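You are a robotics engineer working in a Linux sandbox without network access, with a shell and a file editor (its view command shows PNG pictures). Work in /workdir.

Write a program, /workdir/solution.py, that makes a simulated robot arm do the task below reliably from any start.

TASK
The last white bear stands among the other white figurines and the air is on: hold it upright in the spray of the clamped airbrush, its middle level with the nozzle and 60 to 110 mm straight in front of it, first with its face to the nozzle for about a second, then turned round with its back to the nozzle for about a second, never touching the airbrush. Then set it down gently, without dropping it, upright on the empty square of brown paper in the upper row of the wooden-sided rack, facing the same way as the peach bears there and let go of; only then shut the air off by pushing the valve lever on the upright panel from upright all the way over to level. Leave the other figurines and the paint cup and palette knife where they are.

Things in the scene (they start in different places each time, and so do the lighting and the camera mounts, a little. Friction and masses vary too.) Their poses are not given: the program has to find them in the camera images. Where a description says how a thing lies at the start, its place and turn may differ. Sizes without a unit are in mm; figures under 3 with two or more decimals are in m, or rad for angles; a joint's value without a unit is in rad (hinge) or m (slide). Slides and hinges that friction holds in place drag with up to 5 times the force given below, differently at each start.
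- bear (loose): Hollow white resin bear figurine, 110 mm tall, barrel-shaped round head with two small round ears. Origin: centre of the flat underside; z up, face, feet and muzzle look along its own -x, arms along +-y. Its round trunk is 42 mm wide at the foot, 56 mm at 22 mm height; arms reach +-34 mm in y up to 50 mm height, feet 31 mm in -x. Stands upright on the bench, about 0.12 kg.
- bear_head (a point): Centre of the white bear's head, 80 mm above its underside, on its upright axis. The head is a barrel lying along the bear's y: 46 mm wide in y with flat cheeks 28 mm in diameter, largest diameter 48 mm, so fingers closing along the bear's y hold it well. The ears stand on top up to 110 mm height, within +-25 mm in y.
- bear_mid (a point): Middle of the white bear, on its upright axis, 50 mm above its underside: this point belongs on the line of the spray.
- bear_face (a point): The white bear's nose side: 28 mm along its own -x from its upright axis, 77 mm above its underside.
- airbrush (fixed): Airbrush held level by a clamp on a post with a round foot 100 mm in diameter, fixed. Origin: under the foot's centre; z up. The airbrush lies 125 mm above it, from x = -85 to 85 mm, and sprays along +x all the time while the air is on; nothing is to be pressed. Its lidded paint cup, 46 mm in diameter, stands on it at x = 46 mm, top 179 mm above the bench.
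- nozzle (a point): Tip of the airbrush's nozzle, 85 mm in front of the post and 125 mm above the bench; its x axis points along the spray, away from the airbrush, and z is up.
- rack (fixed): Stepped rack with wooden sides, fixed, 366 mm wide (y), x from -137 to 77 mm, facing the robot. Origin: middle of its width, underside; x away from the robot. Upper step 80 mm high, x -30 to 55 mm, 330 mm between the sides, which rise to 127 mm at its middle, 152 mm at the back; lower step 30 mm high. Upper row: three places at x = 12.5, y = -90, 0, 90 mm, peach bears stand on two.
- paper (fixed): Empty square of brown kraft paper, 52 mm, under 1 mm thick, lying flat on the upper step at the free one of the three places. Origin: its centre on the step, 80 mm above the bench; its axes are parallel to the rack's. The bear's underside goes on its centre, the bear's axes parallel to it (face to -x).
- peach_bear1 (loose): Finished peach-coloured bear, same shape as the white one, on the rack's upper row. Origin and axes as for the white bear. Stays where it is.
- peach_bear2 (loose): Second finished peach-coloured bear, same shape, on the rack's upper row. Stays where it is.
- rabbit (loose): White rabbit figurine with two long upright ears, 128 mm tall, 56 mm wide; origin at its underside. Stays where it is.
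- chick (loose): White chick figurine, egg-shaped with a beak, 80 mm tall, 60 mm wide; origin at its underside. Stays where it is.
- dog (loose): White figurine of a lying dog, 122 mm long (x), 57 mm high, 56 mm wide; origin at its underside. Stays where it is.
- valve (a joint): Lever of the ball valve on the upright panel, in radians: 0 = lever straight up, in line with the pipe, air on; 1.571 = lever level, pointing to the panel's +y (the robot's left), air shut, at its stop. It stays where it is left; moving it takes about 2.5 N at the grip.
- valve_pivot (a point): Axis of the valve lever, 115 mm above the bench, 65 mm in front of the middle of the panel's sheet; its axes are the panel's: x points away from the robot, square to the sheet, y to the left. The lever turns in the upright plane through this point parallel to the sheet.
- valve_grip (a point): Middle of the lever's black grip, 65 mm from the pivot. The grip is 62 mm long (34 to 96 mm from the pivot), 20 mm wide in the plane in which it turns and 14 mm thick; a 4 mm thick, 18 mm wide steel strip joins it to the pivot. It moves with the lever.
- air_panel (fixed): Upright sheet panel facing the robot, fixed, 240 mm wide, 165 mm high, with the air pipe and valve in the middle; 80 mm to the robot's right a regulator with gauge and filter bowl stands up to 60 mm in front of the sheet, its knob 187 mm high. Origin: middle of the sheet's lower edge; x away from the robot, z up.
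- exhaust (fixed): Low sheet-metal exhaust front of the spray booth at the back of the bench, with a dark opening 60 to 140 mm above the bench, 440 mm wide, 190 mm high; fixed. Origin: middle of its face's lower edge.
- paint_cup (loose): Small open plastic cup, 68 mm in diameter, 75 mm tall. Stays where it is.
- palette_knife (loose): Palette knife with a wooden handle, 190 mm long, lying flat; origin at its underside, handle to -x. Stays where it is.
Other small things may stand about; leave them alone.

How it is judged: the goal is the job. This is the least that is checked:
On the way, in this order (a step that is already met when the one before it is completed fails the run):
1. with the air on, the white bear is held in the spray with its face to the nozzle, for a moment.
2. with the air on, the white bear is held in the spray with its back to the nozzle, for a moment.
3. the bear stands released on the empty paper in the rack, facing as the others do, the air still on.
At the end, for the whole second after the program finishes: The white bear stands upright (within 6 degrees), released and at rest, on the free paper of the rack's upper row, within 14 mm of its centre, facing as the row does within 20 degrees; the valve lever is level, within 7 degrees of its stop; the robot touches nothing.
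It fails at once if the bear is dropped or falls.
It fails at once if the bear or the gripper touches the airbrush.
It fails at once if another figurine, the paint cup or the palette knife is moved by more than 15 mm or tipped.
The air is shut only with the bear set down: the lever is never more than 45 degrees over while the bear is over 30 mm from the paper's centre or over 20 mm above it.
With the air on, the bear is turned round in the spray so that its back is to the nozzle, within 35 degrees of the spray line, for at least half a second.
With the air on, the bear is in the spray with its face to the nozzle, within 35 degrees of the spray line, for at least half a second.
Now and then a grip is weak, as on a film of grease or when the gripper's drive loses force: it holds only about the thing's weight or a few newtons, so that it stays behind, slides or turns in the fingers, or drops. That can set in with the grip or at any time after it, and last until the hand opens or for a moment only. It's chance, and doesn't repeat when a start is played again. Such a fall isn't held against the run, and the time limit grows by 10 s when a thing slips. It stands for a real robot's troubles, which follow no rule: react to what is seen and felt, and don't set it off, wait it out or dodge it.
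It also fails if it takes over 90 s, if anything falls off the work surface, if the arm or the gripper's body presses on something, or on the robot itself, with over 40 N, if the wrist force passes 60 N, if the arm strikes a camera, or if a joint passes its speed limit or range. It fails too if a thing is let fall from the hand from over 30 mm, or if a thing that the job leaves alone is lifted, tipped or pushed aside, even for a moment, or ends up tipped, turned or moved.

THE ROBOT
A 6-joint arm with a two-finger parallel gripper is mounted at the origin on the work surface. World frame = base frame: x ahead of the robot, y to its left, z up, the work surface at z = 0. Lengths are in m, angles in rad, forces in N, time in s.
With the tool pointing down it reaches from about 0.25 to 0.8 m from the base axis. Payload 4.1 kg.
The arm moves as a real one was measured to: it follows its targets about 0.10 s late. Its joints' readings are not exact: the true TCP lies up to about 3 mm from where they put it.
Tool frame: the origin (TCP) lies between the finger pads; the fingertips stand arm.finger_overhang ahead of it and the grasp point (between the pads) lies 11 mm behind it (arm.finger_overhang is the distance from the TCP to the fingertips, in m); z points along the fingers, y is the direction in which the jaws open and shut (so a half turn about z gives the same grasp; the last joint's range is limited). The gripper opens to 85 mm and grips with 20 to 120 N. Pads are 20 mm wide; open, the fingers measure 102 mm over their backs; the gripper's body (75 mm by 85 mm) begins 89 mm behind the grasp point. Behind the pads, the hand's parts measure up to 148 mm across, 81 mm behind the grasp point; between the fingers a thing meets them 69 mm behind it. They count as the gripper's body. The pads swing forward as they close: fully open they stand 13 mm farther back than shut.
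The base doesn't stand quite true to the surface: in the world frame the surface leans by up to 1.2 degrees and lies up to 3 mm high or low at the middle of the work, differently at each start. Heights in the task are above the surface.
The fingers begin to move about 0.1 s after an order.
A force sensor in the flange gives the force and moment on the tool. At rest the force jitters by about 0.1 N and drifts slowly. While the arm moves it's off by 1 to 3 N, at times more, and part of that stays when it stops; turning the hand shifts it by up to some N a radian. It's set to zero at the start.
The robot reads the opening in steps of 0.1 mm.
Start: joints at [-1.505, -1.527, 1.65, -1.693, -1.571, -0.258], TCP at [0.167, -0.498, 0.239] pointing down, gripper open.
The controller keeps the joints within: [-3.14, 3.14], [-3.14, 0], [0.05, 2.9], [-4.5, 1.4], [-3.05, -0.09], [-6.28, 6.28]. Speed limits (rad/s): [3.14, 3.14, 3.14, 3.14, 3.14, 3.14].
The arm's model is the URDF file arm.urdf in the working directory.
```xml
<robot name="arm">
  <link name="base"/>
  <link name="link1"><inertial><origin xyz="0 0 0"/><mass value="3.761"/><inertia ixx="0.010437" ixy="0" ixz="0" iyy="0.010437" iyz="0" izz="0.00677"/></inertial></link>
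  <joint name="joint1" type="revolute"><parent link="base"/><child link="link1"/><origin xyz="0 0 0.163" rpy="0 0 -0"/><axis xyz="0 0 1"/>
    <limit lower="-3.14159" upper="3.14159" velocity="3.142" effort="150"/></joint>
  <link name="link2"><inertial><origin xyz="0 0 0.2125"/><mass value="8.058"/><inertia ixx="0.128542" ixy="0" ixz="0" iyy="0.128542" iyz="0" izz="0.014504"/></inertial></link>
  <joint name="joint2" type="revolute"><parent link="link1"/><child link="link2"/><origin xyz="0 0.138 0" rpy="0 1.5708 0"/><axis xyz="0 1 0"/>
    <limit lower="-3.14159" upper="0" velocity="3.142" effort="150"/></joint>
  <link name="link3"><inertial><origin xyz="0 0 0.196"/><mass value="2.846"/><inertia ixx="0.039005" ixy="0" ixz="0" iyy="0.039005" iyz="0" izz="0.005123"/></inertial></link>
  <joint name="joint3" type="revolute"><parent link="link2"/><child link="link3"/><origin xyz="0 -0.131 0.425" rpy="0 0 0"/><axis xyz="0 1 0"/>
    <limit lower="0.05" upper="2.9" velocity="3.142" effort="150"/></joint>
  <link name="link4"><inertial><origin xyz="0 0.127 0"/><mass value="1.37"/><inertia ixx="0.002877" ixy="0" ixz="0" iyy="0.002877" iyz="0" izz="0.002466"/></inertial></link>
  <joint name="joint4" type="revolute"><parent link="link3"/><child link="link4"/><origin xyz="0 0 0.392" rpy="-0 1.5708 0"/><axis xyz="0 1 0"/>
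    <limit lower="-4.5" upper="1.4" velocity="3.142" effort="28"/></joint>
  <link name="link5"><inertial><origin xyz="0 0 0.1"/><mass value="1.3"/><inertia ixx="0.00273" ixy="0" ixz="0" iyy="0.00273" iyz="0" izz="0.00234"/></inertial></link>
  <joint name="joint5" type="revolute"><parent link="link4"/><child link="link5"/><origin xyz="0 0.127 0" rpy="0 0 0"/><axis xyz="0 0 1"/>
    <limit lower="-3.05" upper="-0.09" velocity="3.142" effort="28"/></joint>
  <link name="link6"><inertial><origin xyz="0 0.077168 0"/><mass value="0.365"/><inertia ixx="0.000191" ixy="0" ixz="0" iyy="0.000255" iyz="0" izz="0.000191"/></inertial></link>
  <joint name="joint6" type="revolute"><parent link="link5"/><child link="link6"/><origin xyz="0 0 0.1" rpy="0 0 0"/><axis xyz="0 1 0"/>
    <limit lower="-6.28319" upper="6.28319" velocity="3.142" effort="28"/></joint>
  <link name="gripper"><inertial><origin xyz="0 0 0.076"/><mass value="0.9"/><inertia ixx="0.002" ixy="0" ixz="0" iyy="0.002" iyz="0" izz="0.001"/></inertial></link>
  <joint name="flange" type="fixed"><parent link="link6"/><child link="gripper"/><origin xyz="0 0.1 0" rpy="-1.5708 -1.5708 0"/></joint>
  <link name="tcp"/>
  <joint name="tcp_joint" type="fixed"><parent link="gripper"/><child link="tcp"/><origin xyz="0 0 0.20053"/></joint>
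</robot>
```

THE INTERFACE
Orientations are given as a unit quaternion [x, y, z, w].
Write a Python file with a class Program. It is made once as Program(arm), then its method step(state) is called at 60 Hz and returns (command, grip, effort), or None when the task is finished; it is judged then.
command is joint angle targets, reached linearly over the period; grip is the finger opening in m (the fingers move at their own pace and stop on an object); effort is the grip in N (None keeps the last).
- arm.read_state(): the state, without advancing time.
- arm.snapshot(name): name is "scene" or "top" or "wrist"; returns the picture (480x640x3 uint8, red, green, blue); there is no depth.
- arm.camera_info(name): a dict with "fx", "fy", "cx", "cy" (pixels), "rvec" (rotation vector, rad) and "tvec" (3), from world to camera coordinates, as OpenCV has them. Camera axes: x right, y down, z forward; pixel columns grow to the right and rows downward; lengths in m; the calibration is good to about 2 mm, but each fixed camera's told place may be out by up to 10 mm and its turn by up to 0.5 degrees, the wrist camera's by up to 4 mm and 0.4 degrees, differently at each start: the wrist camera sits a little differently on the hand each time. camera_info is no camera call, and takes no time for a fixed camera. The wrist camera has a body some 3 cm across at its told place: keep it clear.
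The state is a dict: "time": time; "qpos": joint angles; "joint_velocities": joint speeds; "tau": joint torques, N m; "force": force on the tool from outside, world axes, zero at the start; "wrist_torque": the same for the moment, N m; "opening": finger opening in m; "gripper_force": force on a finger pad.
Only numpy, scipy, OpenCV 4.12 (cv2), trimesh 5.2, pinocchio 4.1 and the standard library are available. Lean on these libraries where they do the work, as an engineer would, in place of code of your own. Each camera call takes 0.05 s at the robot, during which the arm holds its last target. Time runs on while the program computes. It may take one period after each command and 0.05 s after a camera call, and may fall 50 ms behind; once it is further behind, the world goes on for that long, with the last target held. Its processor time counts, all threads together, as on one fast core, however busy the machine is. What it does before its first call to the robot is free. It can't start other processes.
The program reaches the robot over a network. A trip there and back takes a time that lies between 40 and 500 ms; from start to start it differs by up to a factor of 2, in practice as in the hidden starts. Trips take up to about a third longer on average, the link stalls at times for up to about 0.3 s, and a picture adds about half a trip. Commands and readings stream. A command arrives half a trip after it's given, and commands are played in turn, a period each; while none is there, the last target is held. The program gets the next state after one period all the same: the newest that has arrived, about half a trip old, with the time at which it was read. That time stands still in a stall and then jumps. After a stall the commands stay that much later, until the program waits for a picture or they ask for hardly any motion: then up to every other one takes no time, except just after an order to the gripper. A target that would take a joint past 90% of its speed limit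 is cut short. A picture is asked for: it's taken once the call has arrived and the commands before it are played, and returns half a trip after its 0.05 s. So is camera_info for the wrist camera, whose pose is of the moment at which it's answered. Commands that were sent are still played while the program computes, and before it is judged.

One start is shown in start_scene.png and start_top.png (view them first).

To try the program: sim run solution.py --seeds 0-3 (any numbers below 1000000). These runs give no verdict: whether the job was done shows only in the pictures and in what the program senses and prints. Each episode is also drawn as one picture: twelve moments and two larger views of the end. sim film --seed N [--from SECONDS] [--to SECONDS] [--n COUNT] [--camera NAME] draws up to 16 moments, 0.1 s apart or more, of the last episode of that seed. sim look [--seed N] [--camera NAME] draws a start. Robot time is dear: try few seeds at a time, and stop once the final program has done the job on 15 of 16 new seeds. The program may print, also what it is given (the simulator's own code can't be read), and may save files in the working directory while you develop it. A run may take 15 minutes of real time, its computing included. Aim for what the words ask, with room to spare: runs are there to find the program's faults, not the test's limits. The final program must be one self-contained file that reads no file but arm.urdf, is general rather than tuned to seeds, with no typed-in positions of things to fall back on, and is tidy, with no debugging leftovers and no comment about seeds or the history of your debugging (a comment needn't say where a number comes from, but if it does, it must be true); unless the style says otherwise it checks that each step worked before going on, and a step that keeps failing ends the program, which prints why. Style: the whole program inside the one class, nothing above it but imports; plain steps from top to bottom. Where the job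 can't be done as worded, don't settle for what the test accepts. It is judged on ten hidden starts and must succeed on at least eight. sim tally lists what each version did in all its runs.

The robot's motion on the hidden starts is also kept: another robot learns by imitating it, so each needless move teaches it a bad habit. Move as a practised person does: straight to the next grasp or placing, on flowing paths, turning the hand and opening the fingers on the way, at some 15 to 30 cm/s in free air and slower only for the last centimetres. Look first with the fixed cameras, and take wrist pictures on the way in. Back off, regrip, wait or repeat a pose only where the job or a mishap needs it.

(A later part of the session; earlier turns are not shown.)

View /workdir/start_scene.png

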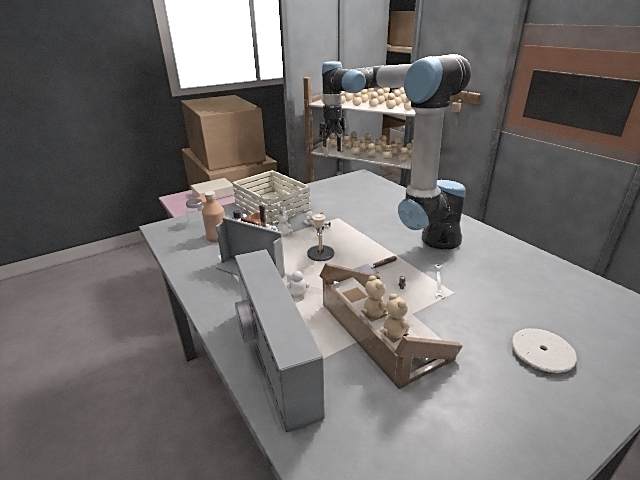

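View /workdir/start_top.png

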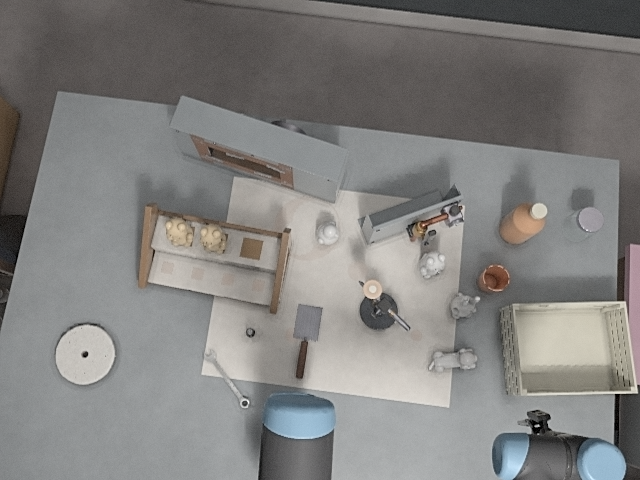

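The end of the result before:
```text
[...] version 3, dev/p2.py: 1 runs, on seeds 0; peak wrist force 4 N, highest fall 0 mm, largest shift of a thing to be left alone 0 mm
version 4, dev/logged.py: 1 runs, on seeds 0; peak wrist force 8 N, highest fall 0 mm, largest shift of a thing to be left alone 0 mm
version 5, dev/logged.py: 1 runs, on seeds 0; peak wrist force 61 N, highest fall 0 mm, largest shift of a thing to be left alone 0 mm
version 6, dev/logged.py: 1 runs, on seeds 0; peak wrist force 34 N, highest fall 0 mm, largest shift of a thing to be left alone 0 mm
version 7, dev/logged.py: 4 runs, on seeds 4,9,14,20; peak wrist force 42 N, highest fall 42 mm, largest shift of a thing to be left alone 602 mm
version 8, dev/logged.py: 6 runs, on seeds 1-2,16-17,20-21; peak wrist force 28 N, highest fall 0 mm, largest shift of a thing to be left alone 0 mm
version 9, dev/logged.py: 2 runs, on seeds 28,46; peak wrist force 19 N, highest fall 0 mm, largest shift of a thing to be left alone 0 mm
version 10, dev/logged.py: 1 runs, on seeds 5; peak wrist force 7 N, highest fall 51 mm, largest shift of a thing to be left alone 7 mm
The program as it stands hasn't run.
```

```bash
cd /workdir; sed -n 698,720p solution.py; sed -n 898,920p solution.py; cat dev/logger.py; cat dev/show.py; cat dev/off.py; cat data/last.txt
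```

View /workdir/start_scene.png

```text
        xx, yy, xy = (cv2.cvtColor(product, cv2.COLOR_RGB2GRAY) for product in (dx * dx, dy * dy, dx * dy))
        contrast = self.blur(xx + yy, 1.3) + 3
        rotation = cv2.Rodrigues(info["rvec"])[0]
        return SimpleNamespace(image=soft, grey=grey, edges=self.blur(cv2.merge([(yy - xx) / contrast, -2 * xy / contrast]), 0.5),
                               rotation=rotation, eye=-rotation.T @ info["tvec"],
                               focal=np.array([info["fx"], info["fy"]]) / shrink,
                               centre=(np.array([info["cx"], info["cy"]]) + 0.5) / shrink - 0.5)

    def warmth(self, view):
        red, green, blue = cv2.split(self.blur(view.image, 0.8))
        warmth = (red - blue) / (red + green + blue + 30)
        return warmth - np.median(warmth[::4, ::4])

    @staticmethod
    def blur(image, sigma):
        return cv2.GaussianBlur(image, (0, 0), sigma)

    @staticmethod
    def pixels(view, points):
        seen = (points - view.eye) @ view.rotation.T
        return seen[..., :2] / seen[..., 2:] * view.focal + view.centre

    @staticmethod
        return np.hstack([centres, radii])

    def lying_bear(self, roll):
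        """The model of a bear lying at a roll, and its tilt: the one that brings the neck lowest."""
        tilt = min(np.radians(np.arange(80, 111, 2)), key=lambda tilt: self.tipped_bear(roll, tilt)[:2, 2].sum())
        return self.tipped_bear(roll, tilt), tilt

    @staticmethod
    def head_of(model):
        return model[1, :3]


import pickle, zlib, sys, os
Base = Program
class Program(Base):
    def __init__(self, arm):
        super().__init__(arm)
        self.key=zlib.crc32(np.array(arm.camera_info('top')['tvec']).tobytes())
        self.ev=open(f'data/run_{self.key}.ev','wb',0); self.tr=open(f'data/run_{self.key}.tr','wb',0)
        print('key',self.key); self.last=None; self.fault=FAULT; self.t_held=None
    def view(self,image,info,shrink=1):
        v=super().view(image,info,shrink); v.src=(image,dict(info)); return v
    def note(self,name,src,fit,model,*a):
        self.ev.write(pickle.dumps((name,self.state['time'],src,(fit,model),self.pose.copy(),dict(self.state),getattr(self,'things',{}))))
        print('%.1f'%self.state['time'],name,'[%.2f %s %.1f]'%(fit.score,np.round(fit.place*1000).astype(int),np.degrees(fit.yaw)) if fit else '',*a)
    def top_view(self):
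        v=super().top_view(); self.ev.write(pickle.dumps(('top',self.state['time'],v.src,(None,None),self.pose,{},{}))); return v
    def locate(self,views,model,*a):
        f=super().locate(views,model,*a); who=sys._getframe(1).f_code.co_name
        if who not in('fit_at','measure_hold'):
            extra=[np.round(1e3*((f.place-self.measured_pose()[:3])@self.turn(self.pose[3])),1)] if who=='check_hold' else []
            self.note(who,views[1].src,f,model,*extra)
        return f
    def find_lying_bear(self,views,spot):
        f=super().find_lying_bear(views,spot); self.note('lying',views[1].src,f,self.lying_bear(f.roll)[0],np.degrees([f.roll,f.tilt]).round()); return f
    def measure_hold(self):
        r=yield from super().measure_hold(); print('measure_hold',r,self.hold); return r
    def feel_down(self,lowest,force):
        z=self.pose[2]; r=yield from super().feel_down(lowest,force); print('%.1f feel'%self.state['time'],r,'crept %.1f left %.1f'%((z-self.pose[2])*1e3,(self.pose[2]-lowest)*1e3)); return r
    def roomiest(self,poses,opening,points,**k):
        r=super().roomiest(poses,opening,points,**k); print('   pose',np.round(r,3),'room %.0f'%(1e3*self.hand_clearance(r,opening,points))); return r
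    def step(self,st):
        try: r=super().step(st)
        except Exception:
            import traceback; print(traceback.format_exc()); r=None
        self.tr.write(np.r_[st['time'],st['opening'],st['gripper_force'],st['force'],st['wrist_torque'],self.pose,self.measured_pose(),self.opening].tobytes())
        if r and self.fault:
            if self.hold and self.t_held is None: self.t_held=st['time']
            if self.t_held and self.fault[0]<st['time']-self.t_held<self.fault[0]+self.fault[1]: r=(r[0],self.fault[2],r[2])
        return r
from off import *
import sys
def events(s):
    f=open(f'data/run{s}.ev','rb');o=[]
    while f.peek(1):o.append(pickle.load(f))
    return o
def trace(s): return np.fromfile(f'data/run{s}.tr').reshape(-1,20)
if __name__=='__main__':
  o=[];only=sys.argv[2].split(',') if len(sys.argv)>2 else None
  for s in sys.argv[1].split(','):
    for name,t,src,(f,M),pose,st,T in events(s):
        if src is None or (only and name not in only):continue
        v=p.view(*src);im=src[0].copy()
        if f: draw(v,im,M,f,col=(0,255,0))
        cv2.putText(im,f'{s} {name} {t:.1f}',(5,20),0,.7,(255,255,0),2);o.append(im)
  sheet(o,3 if len(o)<10 else 4,'/tmp/a.png')
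import sys,os,time;sys.path[:0]=['/workdir','/workdir/dev'];os.chdir('/workdir')
from u import *
from solution import Program
from types import SimpleNamespace as NS
Q0=np.array([-1.505,-1.527,1.65,-1.693,-1.571,-.258])
class A:
    finger_overhang=.008
    def read_state(s): return {'qpos':Q0,'opening':.085}
p=Program(A())
def draw(v,im,model,fit,f=1,col=(255,0,0)):
    if not isinstance(model,list): model=[p.trace(model,(v.eye-fit.place)@p.turn(fit.yaw))]
    P,_=p.contour(v,model,fit.place,p.turn(fit.yaw))
    for x in (p.pixels(v,fit.place+P)+.5)*f-.5: cv2.circle(im,tuple(np.round(x*16).astype(int)),8,col,-1,cv2.LINE_AA,4)
seed 5: ran (20.17 s, 2.03 s of it while the program computed)
  peaks (forces smoothed over 0.04 s; joint_speed as a share of its limit): {'wrist_N': 7.15, 'joint_speed': 0.24}
  printed:
    key 1259664825
       pose [ 0.49  -0.254  0.08  -0.065  0.   ] room 15
    2.9 look_at_standing [0.49 [ 494 -254    0] 0.3]
       pose [ 0.494 -0.254  0.08   0.006  0.   ] room 18
    5.0 check_hold [0.53 [ 493 -254   -8] -2.4] [ -2.1   0.4 -88. ]
    8.0 check_hold [0.63 [453  51  75] 70.3] [ -2.2   0.6 -87.8]
    Sprayed the face.
    Mishap: the grip gave way
    measure_hold inf namespace(hang=array([-0.00214622,  0.0005137 , -0.08789666]), lean=np.float64(0.0), width=0.04389, sightings=2, firm=False)
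    Mishap: the grip gave way
    15.5 search_bench [0.12 [ 455 -344    0] 330.3]
    15.5 lying [0.22 [ 553 -338    0] 160.1] [190.  92.]
    18.2 search_bench [0.18 [488 111   0] 139.7]
    18.2 lying [0.46 [476  81   0] 73.1] [ 0. 98.]
    Stopped: there is no room for the hand at the bear
seed 5 drawn, picture: /workdir/pics/film_66_5.png
1 run
```

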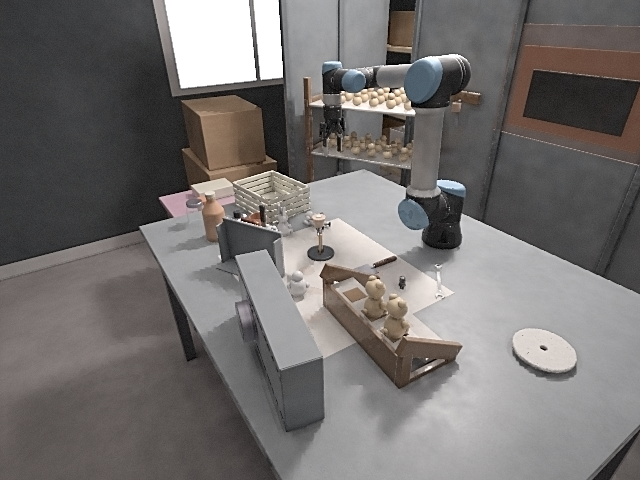

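```bash
cd /workdir/dev; cat u.py; cat t17.py
```

```text
import numpy as np, cv2, pickle
from k import *
def load(s): return pickle.load(open(f'/workdir/data/fix{s}.pkl','rb'))
def proj(ci,P):
    P=np.asarray(P,float); c=P@cv2.Rodrigues(ci['rvec'])[0].T+ci['tvec']
    return np.stack([ci['fx']*c[...,0]/c[...,2]+ci['cx'],ci['fy']*c[...,1]/c[...,2]+ci['cy']],-1)
def ortho(im,ci,z,x0=.2,x1=.8,y0=-.55,y1=.65,r=.002):
    X,Y=np.meshgrid(np.arange(x1,x0,-r),np.arange(y1,y0,-r),indexing='ij')
    uv=proj(ci,np.stack([X,Y,X*0+z],-1)).astype('f4')
    return cv2.remap(im,uv[...,0],uv[...,1],cv2.INTER_CUBIC)
def sheet(ims,n,fn,rgb=True):
    ims=list(ims)
    while len(ims)%n: ims.append(ims[0]*0)
    S=np.vstack([np.hstack(ims[i:i+n]) for i in range(0,len(ims),n)])
    cv2.imwrite(fn,S[...,::-1] if S.ndim==3 and rgb else S)
from show import *
o=[];p.hold=NS(hang=np.array([0,0,-.08]),lean=0);p.log=lambda n,v,*a:print(*a,end=' ') if n=='spray' else 0
for s in range(24,48):
    im,ci=load(s)['top'];v=p.top=p.view(im,ci);p.find_fixtures(v);p.find_figurines(v);p.name_figurines();T=p.things
    g=p.plan_grasp(T['bear']);print(s,np.round([x.score for x in T.values()],2),'yaw %d lean %d room %.3f r %.2f'%(np.degrees(p.wrap(T['bear'].yaw)),np.degrees(g[4]),p.hand_clearance(g,.063,p.obstacles()),np.hypot(*p.at(T['rack'],p.slot)[:2])),end=' ');p.plan_spray();print()
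    b=cv2.resize(im,None,fx=2,fy=2,interpolation=cv2.INTER_CUBIC);b=np.clip((b-50.)*1.5,0,255).astype('u1')
    for n,col in zip(p.figurines,((255,0,0),(0,160,0),(0,0,255),(0,200,200))):cv2.circle(b,tuple(map(int,p.pixels(v,T[n].place+[0,0,.05])*2)),36,col,1)
    for n in('panel','airbrush'):draw(v,b,getattr(p,n),T[n],2,(255,255,0))
    o.append(b[370:700,560:1030])
sheet(o,4,'/tmp/b.png')
```

```bash
cd /workdir/dev; cat > t20.py <<'E'
from show import *
o=[];p.hold=NS(hang=np.array([0,0,-.08]),lean=0)
for s in range(24,44):
    im,ci=load(s)['top'];v=p.top=p.view(im,ci);p.find_fixtures(v);p.find_figurines(v);p.name_figurines();T=p.things
    b=ortho(im,ci,.04,.15,.85,-.55,.5,.0022).copy();b=np.clip((b-40.)*1.4,0,255).astype('u1')
    P=[T['bear'].place,p.plan_spray(),p.at(T['rack'],p.slot)]
    P=np.array([[(.5-q[1])/.0022,(.85-q[0])/.0022] for q in P]).astype(np.int32)
    cv2.polylines(b,[P],False,(255,0,0),1);cv2.putText(b,str(s),(5,20),0,.7,(255,255,0),2);o.append(b)
sheet(o,4,'/tmp/b.png')
E
OMP_NUM_THREADS=1 python3 t20.py
```

View /tmp/b.png

```text
There is no room on the spray line: the bear is held 61 mm from the nozzle, 9 mm to one side and 0 mm high.
There is no room on the spray line: the bear is held 55 mm from the nozzle, 15 mm to one side and 6 mm high.
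```

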